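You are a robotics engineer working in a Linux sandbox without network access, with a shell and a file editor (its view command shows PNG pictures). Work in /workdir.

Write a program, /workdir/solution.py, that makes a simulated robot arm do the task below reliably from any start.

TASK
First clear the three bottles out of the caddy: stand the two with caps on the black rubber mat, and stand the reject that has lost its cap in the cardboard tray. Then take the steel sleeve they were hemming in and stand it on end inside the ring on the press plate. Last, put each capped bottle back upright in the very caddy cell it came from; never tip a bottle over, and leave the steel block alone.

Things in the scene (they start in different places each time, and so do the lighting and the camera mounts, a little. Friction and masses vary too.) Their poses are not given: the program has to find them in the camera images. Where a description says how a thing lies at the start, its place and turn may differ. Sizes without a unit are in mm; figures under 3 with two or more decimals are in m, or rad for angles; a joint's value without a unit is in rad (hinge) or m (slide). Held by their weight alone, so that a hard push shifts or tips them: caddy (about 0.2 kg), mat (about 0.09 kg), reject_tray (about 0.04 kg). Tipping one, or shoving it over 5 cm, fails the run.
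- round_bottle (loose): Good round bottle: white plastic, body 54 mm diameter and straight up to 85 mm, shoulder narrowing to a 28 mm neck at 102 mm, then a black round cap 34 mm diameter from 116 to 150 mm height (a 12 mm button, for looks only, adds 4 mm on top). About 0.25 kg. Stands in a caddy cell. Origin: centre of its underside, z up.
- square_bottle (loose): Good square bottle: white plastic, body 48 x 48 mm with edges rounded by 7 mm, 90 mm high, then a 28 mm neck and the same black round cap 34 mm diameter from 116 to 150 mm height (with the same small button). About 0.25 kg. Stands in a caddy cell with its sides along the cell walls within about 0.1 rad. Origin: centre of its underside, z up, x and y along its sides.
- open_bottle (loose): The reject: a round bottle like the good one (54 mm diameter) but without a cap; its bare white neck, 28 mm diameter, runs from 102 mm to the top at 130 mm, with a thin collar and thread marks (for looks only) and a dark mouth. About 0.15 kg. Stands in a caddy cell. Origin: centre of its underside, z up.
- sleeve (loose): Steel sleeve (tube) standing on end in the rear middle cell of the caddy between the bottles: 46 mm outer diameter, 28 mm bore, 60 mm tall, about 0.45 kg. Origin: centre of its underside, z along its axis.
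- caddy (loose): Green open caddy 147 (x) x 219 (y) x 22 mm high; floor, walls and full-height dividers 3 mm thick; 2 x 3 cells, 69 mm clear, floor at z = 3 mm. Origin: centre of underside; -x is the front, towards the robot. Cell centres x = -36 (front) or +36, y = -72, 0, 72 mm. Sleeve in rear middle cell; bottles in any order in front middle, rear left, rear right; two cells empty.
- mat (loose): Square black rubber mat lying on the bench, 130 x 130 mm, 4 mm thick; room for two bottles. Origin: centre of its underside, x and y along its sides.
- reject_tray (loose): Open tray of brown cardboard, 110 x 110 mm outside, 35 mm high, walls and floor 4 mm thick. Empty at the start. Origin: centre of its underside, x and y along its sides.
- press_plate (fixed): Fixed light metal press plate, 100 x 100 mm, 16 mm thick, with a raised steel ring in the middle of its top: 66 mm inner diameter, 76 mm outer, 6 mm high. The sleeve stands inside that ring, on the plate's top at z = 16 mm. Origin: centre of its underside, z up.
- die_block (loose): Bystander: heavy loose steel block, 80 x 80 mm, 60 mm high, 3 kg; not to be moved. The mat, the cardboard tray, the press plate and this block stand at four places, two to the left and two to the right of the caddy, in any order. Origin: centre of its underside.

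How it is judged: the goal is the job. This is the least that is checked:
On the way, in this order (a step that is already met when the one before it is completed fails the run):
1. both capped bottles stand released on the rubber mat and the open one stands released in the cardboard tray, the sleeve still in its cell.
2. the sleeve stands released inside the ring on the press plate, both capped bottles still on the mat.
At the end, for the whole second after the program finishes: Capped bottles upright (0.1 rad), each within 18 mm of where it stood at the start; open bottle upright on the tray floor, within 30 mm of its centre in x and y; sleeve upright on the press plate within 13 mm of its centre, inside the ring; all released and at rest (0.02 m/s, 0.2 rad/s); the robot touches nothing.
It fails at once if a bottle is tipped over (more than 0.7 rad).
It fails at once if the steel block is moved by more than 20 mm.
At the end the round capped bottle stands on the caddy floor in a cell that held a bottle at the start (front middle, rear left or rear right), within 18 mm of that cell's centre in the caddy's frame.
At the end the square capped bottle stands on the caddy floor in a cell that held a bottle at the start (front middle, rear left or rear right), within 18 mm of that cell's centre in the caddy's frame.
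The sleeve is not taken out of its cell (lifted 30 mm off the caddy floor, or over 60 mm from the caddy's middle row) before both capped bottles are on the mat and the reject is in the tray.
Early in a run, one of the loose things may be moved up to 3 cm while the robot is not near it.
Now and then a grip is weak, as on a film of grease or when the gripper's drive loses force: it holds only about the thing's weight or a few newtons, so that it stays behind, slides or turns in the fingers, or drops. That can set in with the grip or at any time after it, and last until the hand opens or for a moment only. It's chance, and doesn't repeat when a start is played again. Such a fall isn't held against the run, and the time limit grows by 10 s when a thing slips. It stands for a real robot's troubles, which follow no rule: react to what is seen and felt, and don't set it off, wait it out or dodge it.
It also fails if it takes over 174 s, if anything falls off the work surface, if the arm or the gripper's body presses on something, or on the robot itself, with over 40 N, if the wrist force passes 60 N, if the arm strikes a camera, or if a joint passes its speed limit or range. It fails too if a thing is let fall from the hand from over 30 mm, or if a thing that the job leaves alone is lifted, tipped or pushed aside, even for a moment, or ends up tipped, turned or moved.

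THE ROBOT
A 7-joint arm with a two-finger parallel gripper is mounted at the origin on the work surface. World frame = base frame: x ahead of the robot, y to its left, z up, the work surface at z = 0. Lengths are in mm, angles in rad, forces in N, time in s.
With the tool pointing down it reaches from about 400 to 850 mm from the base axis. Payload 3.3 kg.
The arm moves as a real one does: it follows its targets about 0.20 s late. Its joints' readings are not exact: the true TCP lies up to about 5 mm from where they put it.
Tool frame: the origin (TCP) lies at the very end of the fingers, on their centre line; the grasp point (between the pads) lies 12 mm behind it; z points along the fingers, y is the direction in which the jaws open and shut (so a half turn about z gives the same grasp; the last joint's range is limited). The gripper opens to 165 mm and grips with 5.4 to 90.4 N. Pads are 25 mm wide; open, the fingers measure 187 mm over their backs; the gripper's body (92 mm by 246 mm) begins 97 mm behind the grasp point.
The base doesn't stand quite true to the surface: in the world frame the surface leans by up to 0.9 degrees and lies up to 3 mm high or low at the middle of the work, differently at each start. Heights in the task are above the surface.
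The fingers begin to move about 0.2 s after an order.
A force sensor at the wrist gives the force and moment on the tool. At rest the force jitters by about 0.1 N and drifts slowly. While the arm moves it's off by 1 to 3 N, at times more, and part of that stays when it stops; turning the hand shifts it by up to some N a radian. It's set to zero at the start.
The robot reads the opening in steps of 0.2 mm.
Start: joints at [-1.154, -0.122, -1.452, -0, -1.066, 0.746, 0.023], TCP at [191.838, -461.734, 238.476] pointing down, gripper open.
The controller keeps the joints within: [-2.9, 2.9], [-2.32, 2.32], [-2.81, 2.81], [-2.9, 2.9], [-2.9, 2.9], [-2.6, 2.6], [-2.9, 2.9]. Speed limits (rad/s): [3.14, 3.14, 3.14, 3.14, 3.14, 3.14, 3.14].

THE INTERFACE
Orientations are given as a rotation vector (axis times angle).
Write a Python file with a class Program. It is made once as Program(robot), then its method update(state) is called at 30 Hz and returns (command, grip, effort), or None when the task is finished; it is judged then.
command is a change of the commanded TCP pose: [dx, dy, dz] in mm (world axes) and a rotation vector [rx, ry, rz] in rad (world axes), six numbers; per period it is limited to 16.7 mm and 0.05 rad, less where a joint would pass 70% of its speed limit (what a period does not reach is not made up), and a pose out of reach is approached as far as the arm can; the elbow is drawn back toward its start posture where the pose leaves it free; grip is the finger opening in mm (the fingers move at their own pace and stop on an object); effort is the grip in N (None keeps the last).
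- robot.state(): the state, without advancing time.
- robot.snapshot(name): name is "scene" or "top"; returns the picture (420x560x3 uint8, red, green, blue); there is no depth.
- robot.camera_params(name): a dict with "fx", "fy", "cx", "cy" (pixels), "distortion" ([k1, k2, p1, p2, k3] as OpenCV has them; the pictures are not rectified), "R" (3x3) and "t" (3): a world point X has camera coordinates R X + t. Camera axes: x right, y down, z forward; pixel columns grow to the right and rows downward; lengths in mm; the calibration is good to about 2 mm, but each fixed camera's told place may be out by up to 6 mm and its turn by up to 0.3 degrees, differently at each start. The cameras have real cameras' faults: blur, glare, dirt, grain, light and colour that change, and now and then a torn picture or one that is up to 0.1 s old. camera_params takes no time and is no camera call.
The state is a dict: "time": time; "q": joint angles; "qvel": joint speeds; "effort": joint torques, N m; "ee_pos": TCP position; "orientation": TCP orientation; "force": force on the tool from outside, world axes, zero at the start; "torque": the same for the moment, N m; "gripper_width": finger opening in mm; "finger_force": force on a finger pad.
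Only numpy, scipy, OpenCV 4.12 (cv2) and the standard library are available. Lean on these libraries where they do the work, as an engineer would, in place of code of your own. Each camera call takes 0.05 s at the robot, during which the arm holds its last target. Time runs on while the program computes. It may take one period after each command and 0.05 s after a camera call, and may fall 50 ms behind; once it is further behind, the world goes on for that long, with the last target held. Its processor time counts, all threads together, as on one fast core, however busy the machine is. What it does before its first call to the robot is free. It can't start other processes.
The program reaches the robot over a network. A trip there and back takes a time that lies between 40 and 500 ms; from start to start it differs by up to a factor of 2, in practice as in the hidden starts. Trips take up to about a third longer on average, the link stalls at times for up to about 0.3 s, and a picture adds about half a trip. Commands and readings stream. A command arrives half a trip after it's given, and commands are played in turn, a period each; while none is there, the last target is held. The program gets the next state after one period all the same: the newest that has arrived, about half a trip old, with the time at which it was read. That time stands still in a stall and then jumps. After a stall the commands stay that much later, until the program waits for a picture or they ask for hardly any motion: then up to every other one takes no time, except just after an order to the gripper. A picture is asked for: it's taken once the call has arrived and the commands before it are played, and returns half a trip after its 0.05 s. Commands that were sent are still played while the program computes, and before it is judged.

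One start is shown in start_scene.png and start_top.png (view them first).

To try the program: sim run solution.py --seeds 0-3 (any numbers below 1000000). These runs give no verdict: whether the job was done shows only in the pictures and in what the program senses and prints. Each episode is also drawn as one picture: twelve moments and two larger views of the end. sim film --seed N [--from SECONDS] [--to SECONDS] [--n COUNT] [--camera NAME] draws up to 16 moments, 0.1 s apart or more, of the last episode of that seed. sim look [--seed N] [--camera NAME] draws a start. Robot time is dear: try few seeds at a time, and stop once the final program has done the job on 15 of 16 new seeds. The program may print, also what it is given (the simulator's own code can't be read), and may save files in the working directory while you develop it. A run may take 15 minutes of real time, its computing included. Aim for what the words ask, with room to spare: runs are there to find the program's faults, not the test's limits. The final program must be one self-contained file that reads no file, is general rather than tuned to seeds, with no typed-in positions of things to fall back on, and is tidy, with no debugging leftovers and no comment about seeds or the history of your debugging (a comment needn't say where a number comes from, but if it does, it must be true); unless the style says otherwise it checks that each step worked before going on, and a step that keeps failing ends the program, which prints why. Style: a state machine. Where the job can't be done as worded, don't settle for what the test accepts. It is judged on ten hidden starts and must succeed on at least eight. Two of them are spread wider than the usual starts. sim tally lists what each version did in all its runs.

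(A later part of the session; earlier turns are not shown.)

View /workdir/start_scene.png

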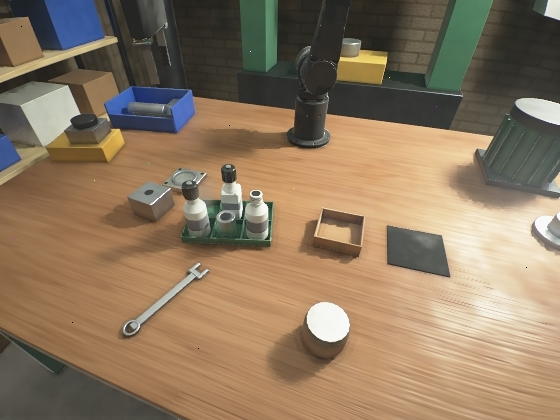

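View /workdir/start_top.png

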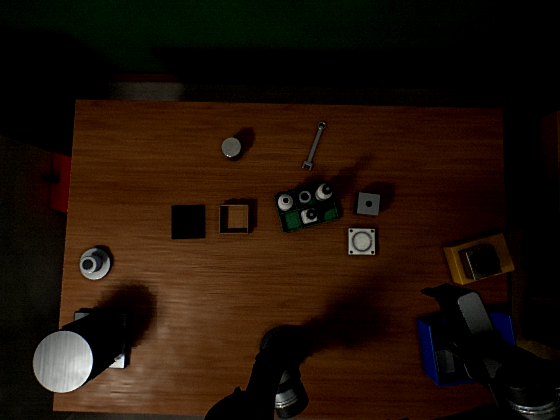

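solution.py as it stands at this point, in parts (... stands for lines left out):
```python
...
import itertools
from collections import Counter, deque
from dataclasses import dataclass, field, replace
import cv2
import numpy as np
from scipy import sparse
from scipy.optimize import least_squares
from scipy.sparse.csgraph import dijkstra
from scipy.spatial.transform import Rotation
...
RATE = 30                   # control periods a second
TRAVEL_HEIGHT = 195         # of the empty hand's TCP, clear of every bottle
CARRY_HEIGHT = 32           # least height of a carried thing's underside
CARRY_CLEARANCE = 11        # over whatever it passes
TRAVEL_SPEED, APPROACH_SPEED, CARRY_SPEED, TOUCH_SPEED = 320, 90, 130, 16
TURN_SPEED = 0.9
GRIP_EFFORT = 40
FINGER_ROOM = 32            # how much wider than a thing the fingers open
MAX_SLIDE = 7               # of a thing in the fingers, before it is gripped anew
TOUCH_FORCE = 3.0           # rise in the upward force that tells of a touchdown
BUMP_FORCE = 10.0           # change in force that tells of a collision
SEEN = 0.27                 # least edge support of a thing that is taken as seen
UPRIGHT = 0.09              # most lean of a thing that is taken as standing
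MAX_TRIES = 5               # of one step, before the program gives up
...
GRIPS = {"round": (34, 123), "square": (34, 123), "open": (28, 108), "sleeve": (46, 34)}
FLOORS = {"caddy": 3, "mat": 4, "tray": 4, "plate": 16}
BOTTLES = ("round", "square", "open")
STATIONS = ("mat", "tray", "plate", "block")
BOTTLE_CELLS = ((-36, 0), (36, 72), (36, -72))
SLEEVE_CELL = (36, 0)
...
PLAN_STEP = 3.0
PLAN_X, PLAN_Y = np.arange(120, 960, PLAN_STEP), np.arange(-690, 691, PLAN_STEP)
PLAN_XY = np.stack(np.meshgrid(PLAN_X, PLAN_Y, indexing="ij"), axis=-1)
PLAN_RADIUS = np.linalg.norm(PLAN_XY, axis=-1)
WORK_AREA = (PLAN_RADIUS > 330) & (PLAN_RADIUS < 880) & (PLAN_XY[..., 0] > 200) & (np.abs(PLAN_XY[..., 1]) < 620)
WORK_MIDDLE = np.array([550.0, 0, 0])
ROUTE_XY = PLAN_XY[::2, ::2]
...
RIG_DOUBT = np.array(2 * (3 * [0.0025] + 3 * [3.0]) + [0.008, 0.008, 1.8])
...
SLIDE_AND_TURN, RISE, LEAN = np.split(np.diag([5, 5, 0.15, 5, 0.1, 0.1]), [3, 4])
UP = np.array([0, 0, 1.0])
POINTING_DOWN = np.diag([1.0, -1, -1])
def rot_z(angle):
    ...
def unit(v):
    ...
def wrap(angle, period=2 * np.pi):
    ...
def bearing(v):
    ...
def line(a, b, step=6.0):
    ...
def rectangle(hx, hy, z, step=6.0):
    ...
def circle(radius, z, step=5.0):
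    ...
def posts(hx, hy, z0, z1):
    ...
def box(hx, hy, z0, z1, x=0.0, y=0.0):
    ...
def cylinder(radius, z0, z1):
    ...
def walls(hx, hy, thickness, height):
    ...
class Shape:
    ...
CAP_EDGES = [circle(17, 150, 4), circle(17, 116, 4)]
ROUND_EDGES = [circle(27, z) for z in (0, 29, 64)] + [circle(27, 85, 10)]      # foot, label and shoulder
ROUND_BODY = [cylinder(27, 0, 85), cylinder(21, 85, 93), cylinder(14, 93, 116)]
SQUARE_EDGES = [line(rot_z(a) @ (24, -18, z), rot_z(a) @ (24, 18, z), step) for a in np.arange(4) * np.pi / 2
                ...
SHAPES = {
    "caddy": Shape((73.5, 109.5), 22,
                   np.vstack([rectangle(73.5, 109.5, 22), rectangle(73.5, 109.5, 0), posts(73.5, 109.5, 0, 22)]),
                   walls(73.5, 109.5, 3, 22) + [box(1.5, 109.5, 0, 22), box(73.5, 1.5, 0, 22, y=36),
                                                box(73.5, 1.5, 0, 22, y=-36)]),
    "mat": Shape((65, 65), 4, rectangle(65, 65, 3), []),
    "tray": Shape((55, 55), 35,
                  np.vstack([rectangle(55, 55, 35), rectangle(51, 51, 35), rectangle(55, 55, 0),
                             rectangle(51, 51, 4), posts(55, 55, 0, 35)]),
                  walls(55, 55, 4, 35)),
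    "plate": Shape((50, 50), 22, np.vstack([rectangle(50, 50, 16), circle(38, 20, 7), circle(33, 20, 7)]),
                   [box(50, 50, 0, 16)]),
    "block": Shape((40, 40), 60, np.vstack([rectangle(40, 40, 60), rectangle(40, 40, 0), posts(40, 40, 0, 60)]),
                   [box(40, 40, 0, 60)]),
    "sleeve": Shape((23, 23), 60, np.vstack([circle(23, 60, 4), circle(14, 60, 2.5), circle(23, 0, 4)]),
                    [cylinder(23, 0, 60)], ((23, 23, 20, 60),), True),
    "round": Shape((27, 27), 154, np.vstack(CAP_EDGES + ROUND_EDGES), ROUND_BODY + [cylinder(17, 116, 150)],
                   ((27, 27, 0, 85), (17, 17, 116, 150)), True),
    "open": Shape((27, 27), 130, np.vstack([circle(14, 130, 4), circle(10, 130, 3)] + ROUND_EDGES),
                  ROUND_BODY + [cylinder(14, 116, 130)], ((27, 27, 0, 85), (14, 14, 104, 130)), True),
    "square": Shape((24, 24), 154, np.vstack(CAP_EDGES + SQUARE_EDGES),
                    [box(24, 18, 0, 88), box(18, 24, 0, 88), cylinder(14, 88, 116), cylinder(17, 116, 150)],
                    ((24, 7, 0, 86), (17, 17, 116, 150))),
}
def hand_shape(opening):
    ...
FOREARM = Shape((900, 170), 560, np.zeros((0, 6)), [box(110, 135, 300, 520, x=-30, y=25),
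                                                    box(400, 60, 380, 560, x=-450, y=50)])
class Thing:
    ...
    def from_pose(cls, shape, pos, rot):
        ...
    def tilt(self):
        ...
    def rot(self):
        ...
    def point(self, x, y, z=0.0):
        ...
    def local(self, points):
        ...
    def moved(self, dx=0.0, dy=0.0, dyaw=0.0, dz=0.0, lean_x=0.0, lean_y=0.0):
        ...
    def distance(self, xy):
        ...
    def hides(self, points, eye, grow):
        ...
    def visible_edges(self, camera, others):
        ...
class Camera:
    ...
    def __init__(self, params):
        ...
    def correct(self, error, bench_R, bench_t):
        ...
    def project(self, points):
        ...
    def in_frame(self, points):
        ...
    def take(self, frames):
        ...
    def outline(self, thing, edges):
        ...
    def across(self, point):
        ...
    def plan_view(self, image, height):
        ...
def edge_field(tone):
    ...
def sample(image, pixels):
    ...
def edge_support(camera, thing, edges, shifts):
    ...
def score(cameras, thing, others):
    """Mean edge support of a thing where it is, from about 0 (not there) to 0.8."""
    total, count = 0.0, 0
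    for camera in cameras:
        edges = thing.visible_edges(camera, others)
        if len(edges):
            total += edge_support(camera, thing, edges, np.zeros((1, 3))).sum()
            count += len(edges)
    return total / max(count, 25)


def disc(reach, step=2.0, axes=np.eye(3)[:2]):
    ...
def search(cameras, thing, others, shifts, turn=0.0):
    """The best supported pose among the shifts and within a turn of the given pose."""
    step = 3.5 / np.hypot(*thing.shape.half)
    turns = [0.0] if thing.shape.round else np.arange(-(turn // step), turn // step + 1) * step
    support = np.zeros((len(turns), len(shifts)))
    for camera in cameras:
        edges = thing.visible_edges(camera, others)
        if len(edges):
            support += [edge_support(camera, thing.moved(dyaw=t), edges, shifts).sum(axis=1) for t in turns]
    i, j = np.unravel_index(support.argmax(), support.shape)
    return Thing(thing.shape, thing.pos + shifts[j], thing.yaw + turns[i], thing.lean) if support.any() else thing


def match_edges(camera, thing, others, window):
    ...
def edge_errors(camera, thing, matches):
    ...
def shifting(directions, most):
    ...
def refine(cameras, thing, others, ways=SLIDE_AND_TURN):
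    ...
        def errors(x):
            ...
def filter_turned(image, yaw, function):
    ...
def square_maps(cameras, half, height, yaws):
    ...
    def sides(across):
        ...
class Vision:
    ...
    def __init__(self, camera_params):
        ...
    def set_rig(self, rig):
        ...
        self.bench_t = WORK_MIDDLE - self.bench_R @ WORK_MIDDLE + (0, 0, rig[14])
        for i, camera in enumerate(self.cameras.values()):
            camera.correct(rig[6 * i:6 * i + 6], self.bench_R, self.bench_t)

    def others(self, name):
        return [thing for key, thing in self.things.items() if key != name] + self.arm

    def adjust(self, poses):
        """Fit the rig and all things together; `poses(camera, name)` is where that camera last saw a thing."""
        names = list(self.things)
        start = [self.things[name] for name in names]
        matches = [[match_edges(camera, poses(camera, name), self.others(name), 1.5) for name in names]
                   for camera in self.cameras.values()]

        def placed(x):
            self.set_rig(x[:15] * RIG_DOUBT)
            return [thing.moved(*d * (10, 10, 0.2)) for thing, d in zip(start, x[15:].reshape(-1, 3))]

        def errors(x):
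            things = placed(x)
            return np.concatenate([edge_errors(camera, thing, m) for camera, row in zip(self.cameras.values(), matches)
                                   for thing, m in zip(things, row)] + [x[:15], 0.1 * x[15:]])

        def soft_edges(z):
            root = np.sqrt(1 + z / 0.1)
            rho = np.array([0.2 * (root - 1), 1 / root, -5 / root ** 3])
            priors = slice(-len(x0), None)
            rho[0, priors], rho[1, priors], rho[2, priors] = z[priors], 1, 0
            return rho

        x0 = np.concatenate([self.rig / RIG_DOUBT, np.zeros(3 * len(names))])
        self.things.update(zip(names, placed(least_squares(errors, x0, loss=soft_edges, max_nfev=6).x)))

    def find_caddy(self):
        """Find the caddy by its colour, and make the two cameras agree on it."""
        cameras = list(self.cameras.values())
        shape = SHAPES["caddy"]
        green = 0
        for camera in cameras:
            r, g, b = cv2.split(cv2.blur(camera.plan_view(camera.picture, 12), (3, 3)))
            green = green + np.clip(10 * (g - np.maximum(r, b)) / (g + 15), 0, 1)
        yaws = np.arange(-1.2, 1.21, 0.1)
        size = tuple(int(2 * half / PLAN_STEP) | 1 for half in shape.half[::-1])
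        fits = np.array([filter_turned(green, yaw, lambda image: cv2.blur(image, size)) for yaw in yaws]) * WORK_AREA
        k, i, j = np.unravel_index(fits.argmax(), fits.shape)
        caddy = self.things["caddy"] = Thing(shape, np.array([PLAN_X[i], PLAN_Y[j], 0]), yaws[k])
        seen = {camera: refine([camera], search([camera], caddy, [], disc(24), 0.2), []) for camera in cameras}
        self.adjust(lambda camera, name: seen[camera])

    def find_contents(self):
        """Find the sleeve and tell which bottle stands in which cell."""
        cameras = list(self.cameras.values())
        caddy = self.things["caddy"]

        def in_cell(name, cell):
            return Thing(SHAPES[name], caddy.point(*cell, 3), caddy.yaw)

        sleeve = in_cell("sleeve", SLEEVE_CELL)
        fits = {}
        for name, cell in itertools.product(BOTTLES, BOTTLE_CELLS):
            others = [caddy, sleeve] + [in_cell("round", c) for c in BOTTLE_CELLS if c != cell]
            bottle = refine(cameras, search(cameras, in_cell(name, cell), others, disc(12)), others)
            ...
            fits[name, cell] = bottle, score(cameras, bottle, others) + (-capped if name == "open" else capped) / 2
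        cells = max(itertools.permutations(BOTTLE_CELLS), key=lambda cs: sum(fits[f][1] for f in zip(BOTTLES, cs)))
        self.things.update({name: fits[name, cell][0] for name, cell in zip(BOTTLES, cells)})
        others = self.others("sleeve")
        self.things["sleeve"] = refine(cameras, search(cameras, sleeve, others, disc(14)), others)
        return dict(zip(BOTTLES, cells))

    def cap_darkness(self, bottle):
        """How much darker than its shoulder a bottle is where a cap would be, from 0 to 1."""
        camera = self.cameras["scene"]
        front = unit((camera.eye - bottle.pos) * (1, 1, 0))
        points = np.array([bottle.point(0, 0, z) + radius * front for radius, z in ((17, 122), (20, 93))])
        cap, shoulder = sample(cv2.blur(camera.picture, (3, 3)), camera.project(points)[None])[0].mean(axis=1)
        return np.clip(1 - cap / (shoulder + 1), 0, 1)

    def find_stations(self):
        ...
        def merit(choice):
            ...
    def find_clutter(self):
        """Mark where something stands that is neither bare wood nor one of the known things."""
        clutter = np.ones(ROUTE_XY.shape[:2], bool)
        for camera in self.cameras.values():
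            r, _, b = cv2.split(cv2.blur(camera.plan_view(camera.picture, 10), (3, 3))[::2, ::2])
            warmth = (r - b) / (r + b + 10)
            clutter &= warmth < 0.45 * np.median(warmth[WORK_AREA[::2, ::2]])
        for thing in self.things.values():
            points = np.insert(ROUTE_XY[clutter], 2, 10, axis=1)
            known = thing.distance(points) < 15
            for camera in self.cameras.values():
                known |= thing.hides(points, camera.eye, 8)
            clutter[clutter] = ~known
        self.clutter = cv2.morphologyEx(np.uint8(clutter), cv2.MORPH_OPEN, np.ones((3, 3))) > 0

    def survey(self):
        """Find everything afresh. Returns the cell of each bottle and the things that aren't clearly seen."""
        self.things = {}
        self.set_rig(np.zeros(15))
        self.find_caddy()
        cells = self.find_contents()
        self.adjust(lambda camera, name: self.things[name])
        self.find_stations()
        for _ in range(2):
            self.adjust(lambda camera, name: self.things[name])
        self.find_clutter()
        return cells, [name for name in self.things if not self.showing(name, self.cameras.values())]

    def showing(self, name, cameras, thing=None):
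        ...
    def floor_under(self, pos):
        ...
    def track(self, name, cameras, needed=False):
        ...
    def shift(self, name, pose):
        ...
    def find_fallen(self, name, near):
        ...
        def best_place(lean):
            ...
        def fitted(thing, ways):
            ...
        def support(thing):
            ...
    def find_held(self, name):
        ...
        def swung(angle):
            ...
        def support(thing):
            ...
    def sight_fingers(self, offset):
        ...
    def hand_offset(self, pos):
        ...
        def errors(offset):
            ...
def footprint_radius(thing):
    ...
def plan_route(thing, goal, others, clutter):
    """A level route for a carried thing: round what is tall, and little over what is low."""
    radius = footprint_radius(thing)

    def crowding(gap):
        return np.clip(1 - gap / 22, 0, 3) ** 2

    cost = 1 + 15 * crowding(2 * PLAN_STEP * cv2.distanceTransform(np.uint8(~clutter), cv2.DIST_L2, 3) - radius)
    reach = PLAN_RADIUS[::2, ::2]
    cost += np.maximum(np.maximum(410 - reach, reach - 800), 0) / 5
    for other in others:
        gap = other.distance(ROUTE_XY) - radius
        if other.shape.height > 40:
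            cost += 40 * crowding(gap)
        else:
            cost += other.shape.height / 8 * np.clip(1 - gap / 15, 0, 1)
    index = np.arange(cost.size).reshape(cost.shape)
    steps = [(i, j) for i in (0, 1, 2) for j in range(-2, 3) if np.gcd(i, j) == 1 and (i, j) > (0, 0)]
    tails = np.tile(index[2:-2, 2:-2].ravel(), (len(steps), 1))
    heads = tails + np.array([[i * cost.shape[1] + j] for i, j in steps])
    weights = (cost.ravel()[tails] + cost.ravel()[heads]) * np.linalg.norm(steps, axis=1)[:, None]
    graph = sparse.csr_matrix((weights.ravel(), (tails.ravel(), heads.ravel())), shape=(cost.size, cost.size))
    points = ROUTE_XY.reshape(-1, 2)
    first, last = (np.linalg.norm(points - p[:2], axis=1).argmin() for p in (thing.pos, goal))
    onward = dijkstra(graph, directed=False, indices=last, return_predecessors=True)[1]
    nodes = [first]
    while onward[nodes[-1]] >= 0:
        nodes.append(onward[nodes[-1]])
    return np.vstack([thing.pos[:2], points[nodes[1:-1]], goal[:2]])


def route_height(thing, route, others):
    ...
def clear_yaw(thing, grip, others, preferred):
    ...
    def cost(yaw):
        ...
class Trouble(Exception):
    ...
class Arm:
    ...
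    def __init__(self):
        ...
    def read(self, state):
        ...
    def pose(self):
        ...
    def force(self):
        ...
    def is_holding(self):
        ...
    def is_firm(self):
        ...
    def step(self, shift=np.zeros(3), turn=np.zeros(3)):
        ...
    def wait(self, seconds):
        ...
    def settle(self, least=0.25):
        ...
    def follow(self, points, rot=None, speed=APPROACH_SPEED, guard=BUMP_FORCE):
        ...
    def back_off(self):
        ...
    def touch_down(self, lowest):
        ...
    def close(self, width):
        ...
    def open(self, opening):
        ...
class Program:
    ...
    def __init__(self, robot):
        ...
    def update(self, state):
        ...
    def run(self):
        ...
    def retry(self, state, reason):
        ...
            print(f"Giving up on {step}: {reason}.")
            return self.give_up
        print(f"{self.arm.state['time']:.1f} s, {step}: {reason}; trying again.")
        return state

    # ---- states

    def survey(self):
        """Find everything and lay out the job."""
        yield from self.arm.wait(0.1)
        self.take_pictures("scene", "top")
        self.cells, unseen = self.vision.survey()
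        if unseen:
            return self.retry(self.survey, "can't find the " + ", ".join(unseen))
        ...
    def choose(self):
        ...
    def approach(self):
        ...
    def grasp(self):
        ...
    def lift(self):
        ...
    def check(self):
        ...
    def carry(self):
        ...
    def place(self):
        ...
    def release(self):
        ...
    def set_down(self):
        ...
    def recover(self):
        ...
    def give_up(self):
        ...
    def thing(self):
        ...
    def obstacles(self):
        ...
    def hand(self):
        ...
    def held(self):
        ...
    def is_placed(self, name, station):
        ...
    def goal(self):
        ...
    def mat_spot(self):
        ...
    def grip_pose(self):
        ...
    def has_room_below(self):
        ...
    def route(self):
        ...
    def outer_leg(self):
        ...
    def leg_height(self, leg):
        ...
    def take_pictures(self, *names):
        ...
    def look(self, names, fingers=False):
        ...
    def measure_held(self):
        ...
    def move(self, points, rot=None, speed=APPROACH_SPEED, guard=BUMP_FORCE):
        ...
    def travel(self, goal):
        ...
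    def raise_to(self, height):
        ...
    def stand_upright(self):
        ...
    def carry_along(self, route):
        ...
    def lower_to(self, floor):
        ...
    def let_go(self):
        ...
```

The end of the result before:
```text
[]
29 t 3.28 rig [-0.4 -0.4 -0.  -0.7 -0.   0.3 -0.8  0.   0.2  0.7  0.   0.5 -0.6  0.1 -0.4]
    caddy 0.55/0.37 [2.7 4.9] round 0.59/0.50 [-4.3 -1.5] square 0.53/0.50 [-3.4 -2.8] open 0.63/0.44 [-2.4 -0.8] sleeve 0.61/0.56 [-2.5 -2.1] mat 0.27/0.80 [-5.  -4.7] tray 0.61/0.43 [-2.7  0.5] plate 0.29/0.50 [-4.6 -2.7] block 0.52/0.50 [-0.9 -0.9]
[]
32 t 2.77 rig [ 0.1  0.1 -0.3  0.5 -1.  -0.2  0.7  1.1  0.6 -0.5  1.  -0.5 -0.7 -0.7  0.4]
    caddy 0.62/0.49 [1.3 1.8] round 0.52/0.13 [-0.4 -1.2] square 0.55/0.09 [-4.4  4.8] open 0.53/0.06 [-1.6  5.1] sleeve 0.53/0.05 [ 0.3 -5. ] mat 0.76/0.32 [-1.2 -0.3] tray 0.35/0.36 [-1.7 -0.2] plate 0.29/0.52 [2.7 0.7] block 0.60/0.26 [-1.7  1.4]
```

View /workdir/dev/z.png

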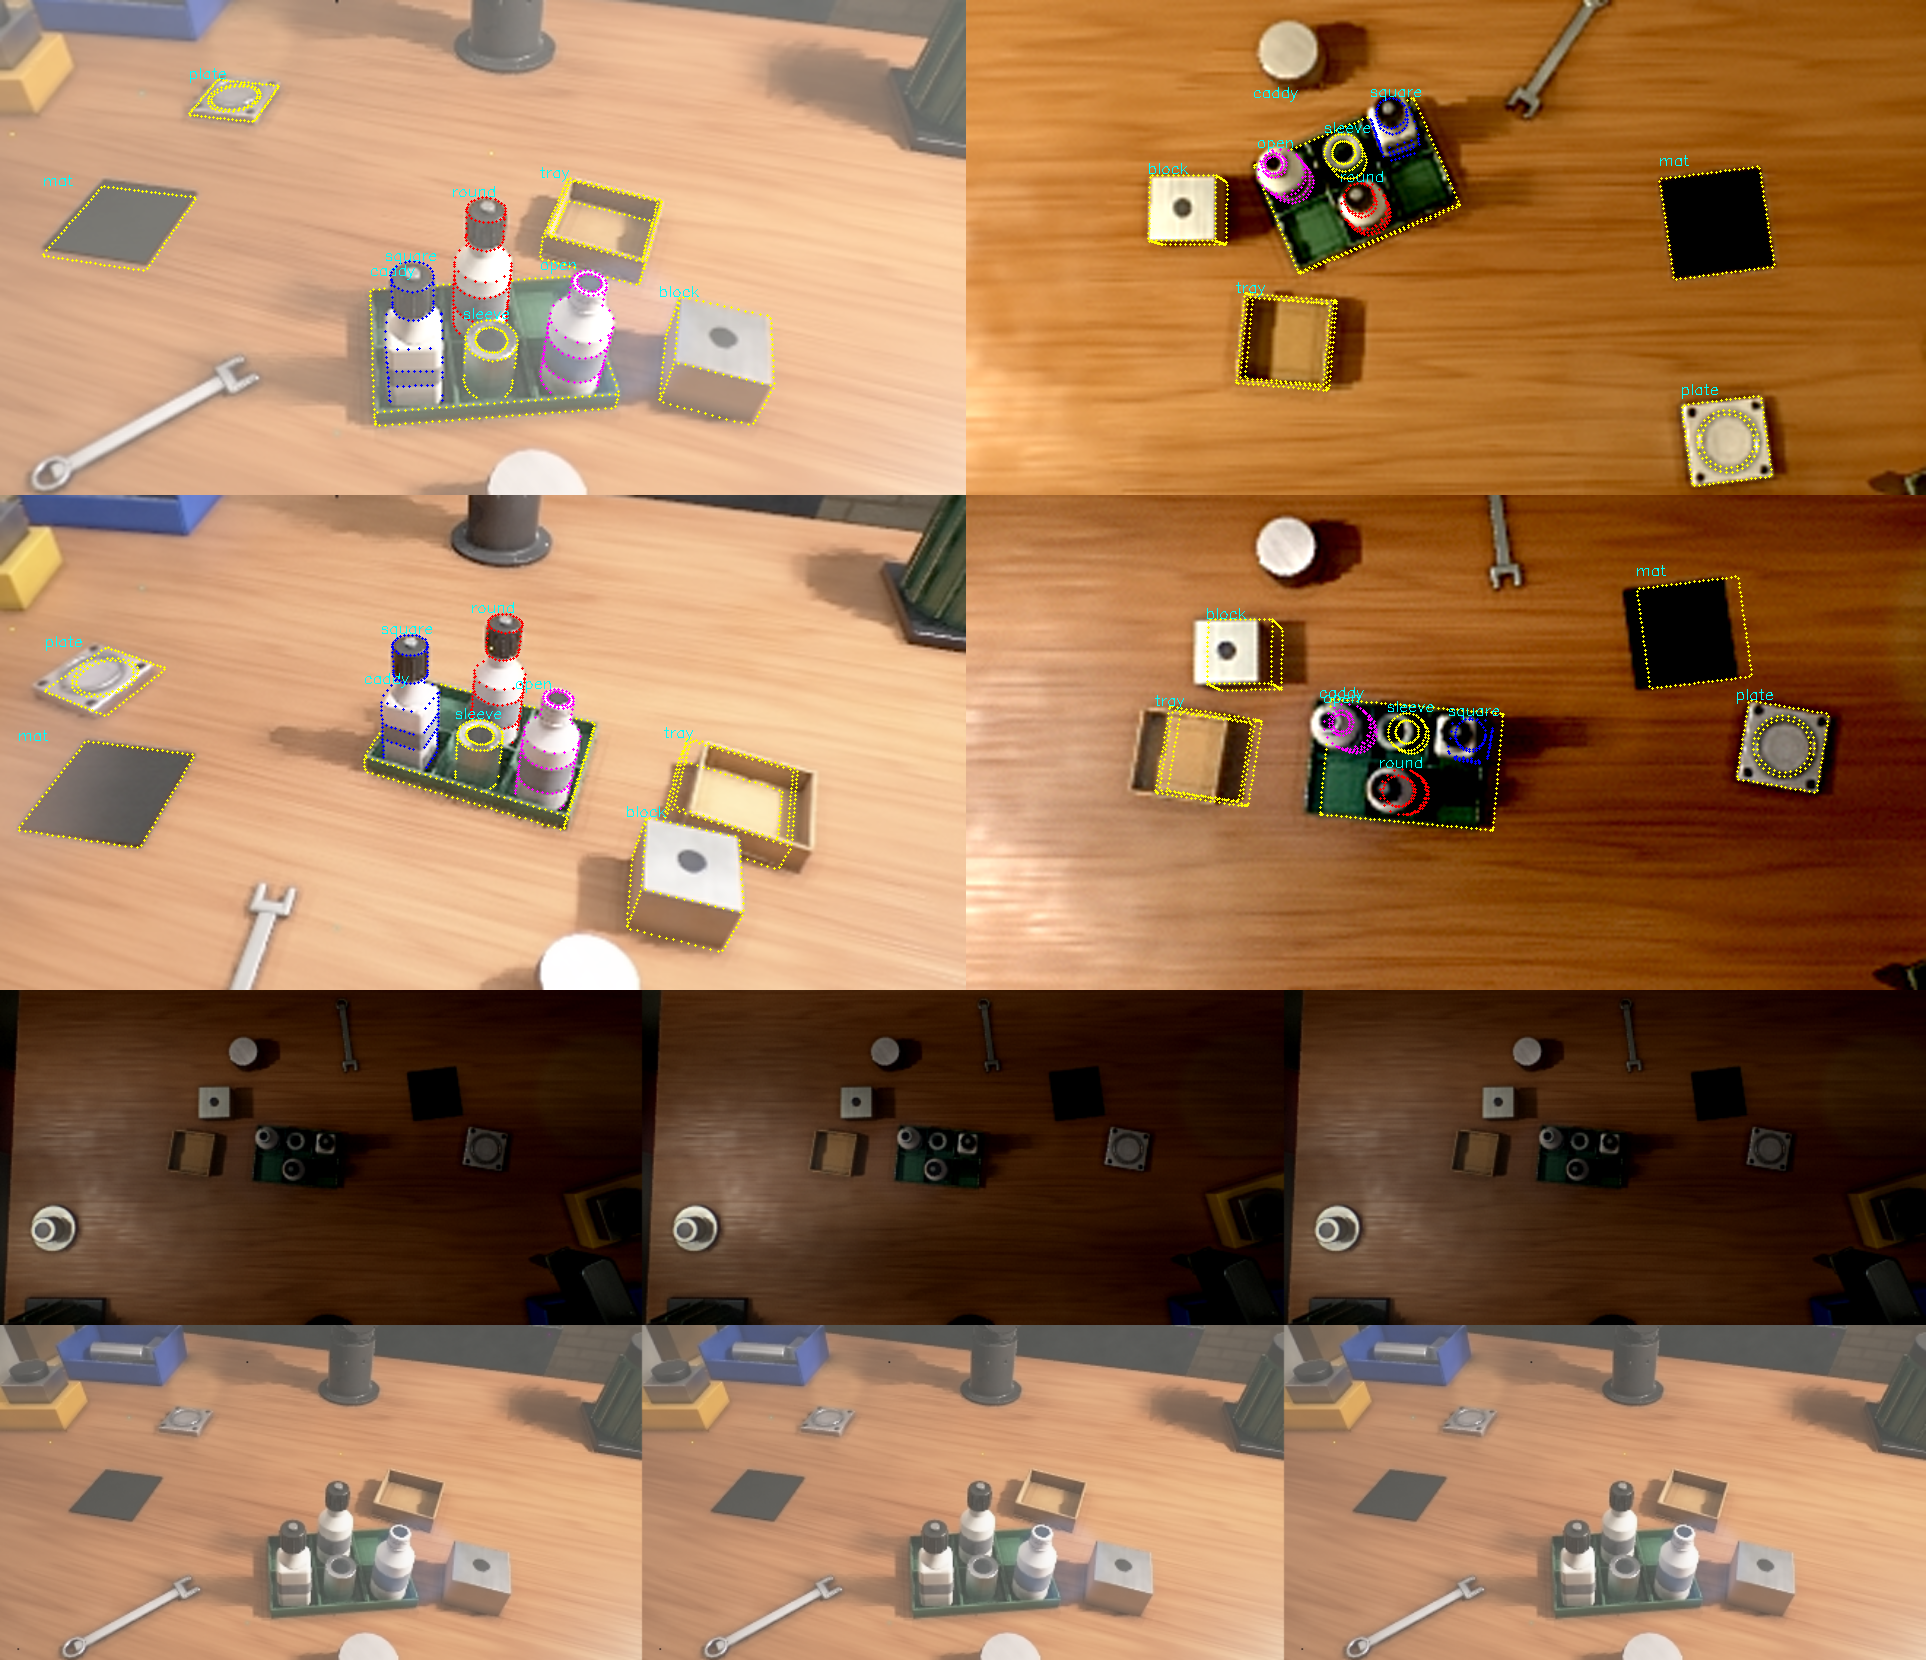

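```bash
cd /workdir; python3 - <<'E'
s=open('solution.py').read()
def rep(a,b):
    global s
    assert a in s,a
    s=s.replace(a,b)
def cut(s,a,b,new=''):
    i=s.index(a); j=s.index(b,i); return s[:i]+new+s[j:]
s=cut(s,'    def adjust(self','        def placed(x)','''    def adjust(self, seen):
        """Fit the rig and all things together; `seen(camera, name)` is roughly where that camera shows a thing."""
        names = list(self.things)
        start = [self.things[name] for name in names]
        matches = [[match_edges(camera, seen(camera, name), self.others(name), 1.5) for name in names]
                   for camera in self.cameras.values()]

''')
rep('''        """Find the caddy by its colour, and make the two cameras agree on it."""
        cameras = list(self.cameras.values())
''','''        """Find the caddy roughly, by its colour."""
''')
rep('''        for camera in cameras:
            r, g, b''','''        for camera in self.cameras.values():
            r, g, b''')
s=cut(s,'        caddy = self.things["caddy"] = Thing(shape','        def in_cell','''        return Thing(shape, np.array([PLAN_X[i], PLAN_Y[j], 0]), yaws[k])

    def find_contents(self, cameras, caddy, reach):
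        """Fit the caddy within a reach of a pose, find the sleeve, and tell which bottle stands in which cell."""
        others = self.others("caddy")
        caddy = refine(cameras, search(cameras, caddy, others, disc(reach), reach / 100), others)
        self.things = {"caddy": caddy}

''')
rep('search(cameras, in_cell(name, cell), others, disc(12))','search(cameras, in_cell(name, cell), others, disc(14))')
rep('''    def cap_darkness''','''    def register(self):
        """Make the top camera agree with the scene camera on the things found so far."""
        top, shifts = self.cameras["top"], disc(24, 1.5)
        support = sum(edge_support(top, thing, thing.visible_edges(top, self.others(name)), shifts).mean(axis=1)
                      for name, thing in self.things.items())
        shift = shifts[support.argmax(), :2]
        self.adjust(lambda camera, name: self.things[name].moved(*shift * (camera is top)))

    def cap_darkness''')
s=cut(s,'        self.find_caddy()\n','        self.find_clutter()','''        self.find_contents([self.cameras["scene"]], self.find_caddy(), 24)
        self.register()
        cells = self.find_contents(list(self.cameras.values()), self.things["caddy"], 10)
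        self.find_stations()
        self.adjust(lambda camera, name: search([camera], self.things[name], self.others(name), disc(9, 1.5)))
        for _ in range(2):
            self.adjust(lambda camera, name: self.things[name])
''')
s=cut(s,'        clutter = np.ones(ROUTE_XY','    def survey(self):\n        """Find everything afresh','''        top = self.cameras["top"]
        r, _, b = cv2.split(cv2.blur(top.plan_view(top.picture, 30), (3, 3))[::2, ::2])
        warmth = np.uint8(255 * np.clip((r - b) / (r + b + 10), 0, 1))
        wood = cv2.medianBlur(warmth, 41)
        clutter = (warmth < 0.55 * wood) & (wood > 20)
        for thing in self.things.values():
            points = np.insert(ROUTE_XY[clutter], 2, 30, axis=1)
            clutter[clutter] = (thing.distance(points) > 25) & ~thing.hides(points, top.eye, 10)
        self.clutter = cv2.morphologyEx(np.uint8(clutter), cv2.MORPH_OPEN, np.ones((4, 4))) > 0

''')
rep('''    cost += np.maximum(np.maximum(410 - reach, reach - 800), 0) / 5
''','''    farthest = max(np.hypot(*thing.pos[:2]), np.hypot(*goal[:2]))
    cost += np.maximum(410 - reach, 0) / 5 + np.maximum(reach - farthest, 0) / 10
''')
rep('''round what is tall, and little over what is low."""''','''round what is tall, little over what is low, and within easy reach."""''')
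open('solution.py','w').write(s)
E
export OMP_NUM_THREADS=1 OPENBLAS_NUM_THREADS=1; python3 dev/tr.py 0 12;  python3 dev/tr.py 12 36; M=solution python3 dev/tv.py 29 32
```

View /workdir/dev/z.png

```text
0 [] caddy [643. 138.] 0.28 cad 0.55/0.46 rou 0.59/0.44 squ 0.58/0.45 ope 0.62/0.45 sle 0.62/0.60 mat 0.78/0.81 tra 0.53/0.43 pla 0.47/0.49 blo 0.54/0.55 rig1.3 h 33(22) 33(15) 46(22) 33(127) 33(18) 33(40) 
1 [] caddy [ 530. -112.] -0.39 cad 0.47/0.55 rou 0.45/0.58 squ 0.54/0.56 ope 0.49/0.61 sle 0.54/0.66 mat 0.74/0.80 tra 0.48/0.45 pla 0.43/0.52 blo 0.44/0.52 rig1.5 h 46(25) 33(22) 33(12) 33(90) 33(18) 33(75) 
2 [] caddy [640.   0.] 0.09 cad 0.64/0.51 rou 0.56/0.57 squ 0.53/0.55 ope 0.56/0.54 sle 0.61/0.56 mat 0.76/0.79 tra 0.59/0.45 pla 0.52/0.58 blo 0.56/0.49 rig1.3 h 46(24) 33(19) 33(16) 33(51) 33(16) 33(85) 
3 [] caddy [565. 115.] -0.03 cad 0.59/0.56 rou 0.51/0.60 squ 0.55/0.58 ope 0.58/0.55 sle 0.50/0.62 mat 0.79/0.81 tra 0.62/0.45 pla 0.44/0.53 blo 0.55/0.48 rig1.8 h 33(17) 46(19) 33(15) 33(59) 33(15) 33(38) 
4 [] caddy [ 548. -110.] -0.12 cad 0.58/0.51 rou 0.51/0.67 squ 0.50/0.54 ope 0.54/0.59 sle 0.49/0.65 mat 0.80/0.80 tra 0.51/0.46 pla 0.46/0.53 blo 0.53/0.54 rig1.3 h 33(19) 33(17) 46(22) 33(98) 33(18) 33(40) 
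5 [] caddy [566. 134.] 0.14 cad 0.48/0.52 rou 0.47/0.61 squ 0.55/0.53 ope 0.55/0.58 sle 0.68/0.61 mat 0.72/0.81 tra 0.42/0.46 pla 0.38/0.57 blo 0.42/0.47 rig1.4 h 33(22) 46(21) 33(18) 33(72) 33(18) 33(40) 
6 [] caddy [477. -79.] 0.1 cad 0.53/0.50 rou 0.54/0.70 squ 0.49/0.60 ope 0.43/0.62 sle 0.60/0.70 mat 0.71/0.80 tra 0.46/0.53 pla 0.51/0.51 blo 0.57/0.52 rig1.0 h 46(25) 33(20) 33(15) 33(143) 33(15) 33(44) 
7 [] caddy [525. -46.] -0.0 cad 0.57/0.56 rou 0.57/0.70 squ 0.51/0.57 ope 0.56/0.58 sle 0.55/0.69 mat 0.77/0.80 tra 0.52/0.50 pla 0.50/0.59 blo 0.50/0.59 rig1.5 h 33(20) 33(18) 46(19) 33(164) 33(18) 33(40) 
8 [] caddy [477.  76.] -0.14 cad 0.53/0.35 rou 0.51/0.68 squ 0.50/0.60 ope 0.51/0.56 sle 0.40/0.69 mat 0.78/0.76 tra 0.50/0.40 pla 0.46/0.56 blo 0.52/0.57 rig0.7 h 33(20) 33(18) 46(21) 33(139) 33(18) 33(22) 
9 [] caddy [528.  32.] -0.14 cad 0.55/0.46 rou 0.57/0.68 squ 0.57/0.59 ope 0.47/0.58 sle 0.64/0.64 mat 0.79/0.79 tra 0.52/0.55 pla 0.53/0.34 blo 0.58/0.50 rig0.8 h 46(25) 33(23) 33(16) 33(213) 33(18) 33(78) 
10 [] caddy [663. -11.] -0.15 cad 0.54/0.53 rou 0.62/0.54 squ 0.54/0.53 ope 0.61/0.51 sle 0.54/0.63 mat 0.79/0.81 tra 0.57/0.47 pla 0.44/0.47 blo 0.54/0.56 rig1.1 h 33(23) 33(15) 46(25) 33(116) 33(18) 33(40) 
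11 [] caddy [532. -51.] -0.42 cad 0.49/0.56 rou 0.53/0.62 squ 0.59/0.65 ope 0.54/0.63 sle 0.60/0.60 mat 0.78/0.81 tra 0.51/0.51 pla 0.54/0.26 blo 0.60/0.31 rig0.9 h 46(18) 33(24) 33(12) 33(43) 33(18) 33(93) 
12 [] caddy [548. -21.] 0.2 cad 0.53/0.42 rou 0.51/0.72 squ 0.54/0.52 ope 0.55/0.59 sle 0.67/0.69 mat 0.76/0.81 tra 0.42/0.47 pla 0.45/0.44 blo 0.60/0.48 rig1.1 h 33(23) 33(17) 46(22) 33(30) 33(18) 33(40) 
13 [] caddy [584. 151.] -0.3 cad 0.53/0.48 rou 0.48/0.61 squ 0.57/0.52 ope 0.61/0.54 sle 0.70/0.67 mat 0.79/0.81 tra 0.52/0.49 pla 0.42/0.50 blo 0.57/0.52 rig1.1 h 33(20) 46(19) 33(18) 33(117) 33(18) 33(24) 
14 [] caddy [660.   7.] 0.08 cad 0.59/0.48 rou 0.61/0.57 squ 0.62/0.51 ope 0.62/0.46 sle 0.65/0.62 mat 0.76/0.81 tra 0.44/0.55 pla 0.46/0.49 blo 0.55/0.48 rig1.6 h 33(23) 33(17) 46(25) 33(120) 33(18) 33(40) 
15 [] caddy [601.  72.] -0.31 cad 0.60/0.43 rou 0.61/0.54 squ 0.61/0.59 ope 0.55/0.55 sle 0.61/0.63 mat 0.77/0.79 tra 0.45/0.53 pla 0.54/0.56 blo 0.57/0.58 rig1.2 h 46(18) 33(23) 33(18) 33(216) 33(20) 33(85) 
16 [] caddy [525. -53.] -0.01 cad 0.53/0.49 rou 0.54/0.70 squ 0.59/0.58 ope 0.59/0.57 sle 0.49/0.66 mat 0.76/0.81 tra 0.38/0.53 pla 0.35/0.41 blo 0.57/0.43 rig1.2 h 33(25) 46(21) 33(18) 33(79) 33(18) 33(40) 
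17 [] caddy [482. 131.] 0.41 cad 0.49/0.44 rou 0.46/0.67 squ 0.58/0.67 ope 0.55/0.52 sle 0.62/0.64 mat 0.79/0.81 tra 0.43/0.49 pla 0.43/0.48 blo 0.61/0.55 rig1.4 h 33(24) 33(17) 46(23) 33(91) 33(18) 33(40) 
18 [] caddy [ 594. -148.] -0.45 cad 0.50/0.54 rou 0.48/0.58 squ 0.61/0.56 ope 0.57/0.54 sle 0.65/0.61 mat 0.76/0.81 tra 0.61/0.48 pla 0.49/0.50 blo 0.50/0.58 rig1.3 h 33(15) 33(21) 46(24) 33(131) 33(24) 33(43) 
19 [] caddy [550. -36.] -0.66 cad 0.46/0.54 rou 0.48/0.63 squ 0.60/0.69 ope 0.57/0.61 sle 0.63/0.68 mat 0.77/0.81 tra 0.48/0.44 pla 0.44/0.60 blo 0.57/0.58 rig1.1 h 33(17) 33(23) 46(19) 33(72) 33(25) 33(23) 
20 [] caddy [ 548. -112.] 0.17 cad 0.61/0.55 rou 0.46/0.62 squ 0.58/0.61 ope 0.48/0.60 sle 0.58/0.66 mat 0.73/0.81 tra 0.52/0.50 pla 0.56/0.53 blo 0.54/0.55 rig1.5 h 46(21) 33(21) 33(18) 33(70) 33(18) 33(44) 
21 [] caddy [642. -69.] -0.21 cad 0.51/0.49 rou 0.45/0.57 squ 0.55/0.58 ope 0.51/0.57 sle 0.61/0.65 mat 0.75/0.80 tra 0.45/0.46 pla 0.44/0.62 blo 0.51/0.57 rig0.8 h 46(22) 33(23) 33(15) 33(197) 33(18) 33(76) 
22 [] caddy [611. -35.] 0.1 cad 0.61/0.56 rou 0.51/0.62 squ 0.58/0.49 ope 0.52/0.59 sle 0.57/0.57 mat 0.77/0.82 tra 0.53/0.46 pla 0.44/0.44 blo 0.57/0.45 rig0.8 h 46(21) 33(26) 33(13) 33(51) 33(18) 33(29) 
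23 [] caddy [622.  80.] 0.18 cad 0.60/0.54 rou 0.63/0.56 squ 0.63/0.60 ope 0.60/0.56 sle 0.64/0.64 mat 0.75/0.81 tra 0.57/0.53 pla 0.51/0.46 blo 0.56/0.60 rig1.1 h 33(20) 33(15) 46(18) 33(190) 33(15) 33(43) 
24 [] caddy [580. -69.] 0.19 cad 0.62/0.59 rou 0.60/0.60 squ 0.54/0.59 ope 0.50/0.52 sle 0.62/0.66 mat 0.77/0.81 tra 0.60/0.49 pla 0.46/0.50 blo 0.59/0.56 rig1.2 h 33(17) 46(23) 33(19) 33(243) 33(19) 33(29) 
25 [] caddy [563.  40.] -0.21 cad 0.52/0.42 rou 0.55/0.63 squ 0.56/0.57 ope 0.56/0.53 sle 0.55/0.67 mat 0.78/0.80 tra 0.43/0.47 pla 0.40/0.51 blo 0.60/0.44 rig1.1 h 33(21) 33(16) 46(23) 33(81) 33(18) 33(40) 
26 [] caddy [565.  78.] 0.33 cad 0.62/0.48 rou 0.54/0.60 squ 0.38/0.56 ope 0.47/0.58 sle 0.60/0.61 mat 0.78/0.80 tra 0.61/0.47 pla 0.54/0.49 blo 0.51/0.51 rig1.1 h 46(26) 33(25) 33(17) 33(161) 33(18) 33(93) 
27 [] caddy [578. -23.] -0.11 cad 0.56/0.52 rou 0.54/0.64 squ 0.55/0.59 ope 0.59/0.53 sle 0.59/0.67 mat 0.79/0.81 tra 0.52/0.48 pla 0.44/0.44 blo 0.55/0.46 rig1.7 h 33(19) 33(18) 46(21) 33(80) 33(18) 33(43) 
28 [] caddy [574.  -4.] -0.5 cad 0.46/0.53 rou 0.58/0.54 squ 0.57/0.55 ope 0.47/0.59 sle 0.67/0.63 mat 0.77/0.70 tra 0.56/0.39 pla 0.46/0.51 blo 0.64/0.48 rig0.8 h 33(15) 46(21) 33(17) 33(74) 33(18) 33(43) 
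29 [] caddy [620. 116.] 0.39 cad 0.56/0.38 rou 0.60/0.58 squ 0.52/0.58 ope 0.64/0.50 sle 0.61/0.65 mat 0.75/0.80 tra 0.60/0.45 pla 0.36/0.50 blo 0.52/0.50 rig1.6 h 33(22) 33(14) 46(20) 33(106) 33(18) 33(40) 
30 [] caddy [632. -64.] 0.07 cad 0.60/0.46 rou 0.60/0.57 squ 0.54/0.54 ope 0.50/0.52 sle 0.62/0.61 mat 0.78/0.79 tra 0.60/0.48 pla 0.58/0.53 blo 0.55/0.45 rig1.7 h 33(22) 46(18) 33(18) 33(189) 33(18) 33(40) 
31 [] caddy [503. -55.] -0.14 cad 0.57/0.50 rou 0.59/0.65 squ 0.57/0.62 ope 0.47/0.62 sle 0.66/0.72 mat 0.78/0.81 tra 0.38/0.53 pla 0.45/0.48 blo 0.57/0.54 rig1.6 h 46(24) 33(19) 33(15) 33(105) 33(15) 33(85) 
32 [] caddy [487.  85.] -0.09 cad 0.61/0.43 rou 0.52/0.66 squ 0.55/0.55 ope 0.53/0.54 sle 0.53/0.67 mat 0.77/0.78 tra 0.54/0.43 pla 0.46/0.52 blo 0.60/0.46 rig0.7 h 33(22) 33(18) 46(20) 33(60) 33(18) 33(23) 
33 [] caddy [524. -68.] -0.03 cad 0.55/0.56 rou 0.55/0.73 squ 0.50/0.60 ope 0.55/0.62 sle 0.60/0.70 mat 0.76/0.81 tra 0.47/0.48 pla 0.55/0.61 blo 0.53/0.52 rig0.7 h 33(23) 33(18) 46(22) 33(59) 33(18) 33(40) 
34 [] caddy [512. -40.] -0.22 cad 0.52/0.57 rou 0.54/0.73 squ 0.51/0.57 ope 0.58/0.61 sle 0.56/0.70 mat 0.74/0.81 tra 0.54/0.51 pla 0.54/0.58 blo 0.49/0.50 rig1.2 h 33(22) 33(18) 46(18) 33(77) 33(18) 33(22) 
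35 [] caddy [611. -37.] -0.12 cad 0.60/0.54 rou 0.51/0.61 squ 0.58/0.54 ope 0.59/0.52 sle 0.61/0.62 mat 0.76/0.80 tra 0.56/0.52 pla 0.58/0.56 blo 0.52/0.48 rig0.8 h 33(15) 33(19) 46(22) 33(239) 33(19) 33(43) 
[]
29 t 3.50 rig [-0.   0.   0.7 -0.4  0.2 -0.1 -0.5 -0.1 -0.7  0.4 -0.2  0.8 -1.6 -0.  -0.4]
    caddy 0.56/0.38 [3.7 6.2] round 0.60/0.58 [-1.1 -0.4] square 0.52/0.58 [-0.7 -1.6] open 0.64/0.50 [-0.6 -0.1] sleeve 0.61/0.65 [ 0.3 -0.6] mat 0.75/0.80 [-0.3 -0.3] tray 0.60/0.45 [-0.3  1.4] plate 0.36/0.50 [1.8 0.6] block 0.52/0.50 [-0.6 -0.1]
[]
32 t 2.04 rig [ 0.6 -0.7 -0.1  0.5  0.6 -0.5  0.6 -0.7  0.4 -0.5 -0.6 -0.2 -0.4 -0.2  0.4]
    caddy 0.61/0.43 [ 1.  -0.7] round 0.52/0.66 [-0.9 -0.2] square 0.55/0.55 [-2.8 -1. ] open 0.53/0.54 [-1.  -0.1] sleeve 0.53/0.67 [ 0.4 -0. ] mat 0.77/0.78 [ 0.4 -0.3] tray 0.54/0.43 [-1.9  2.2] plate 0.46/0.52 [-0.1  1.1] block 0.60/0.46 [ 0.5 -0.7]
```

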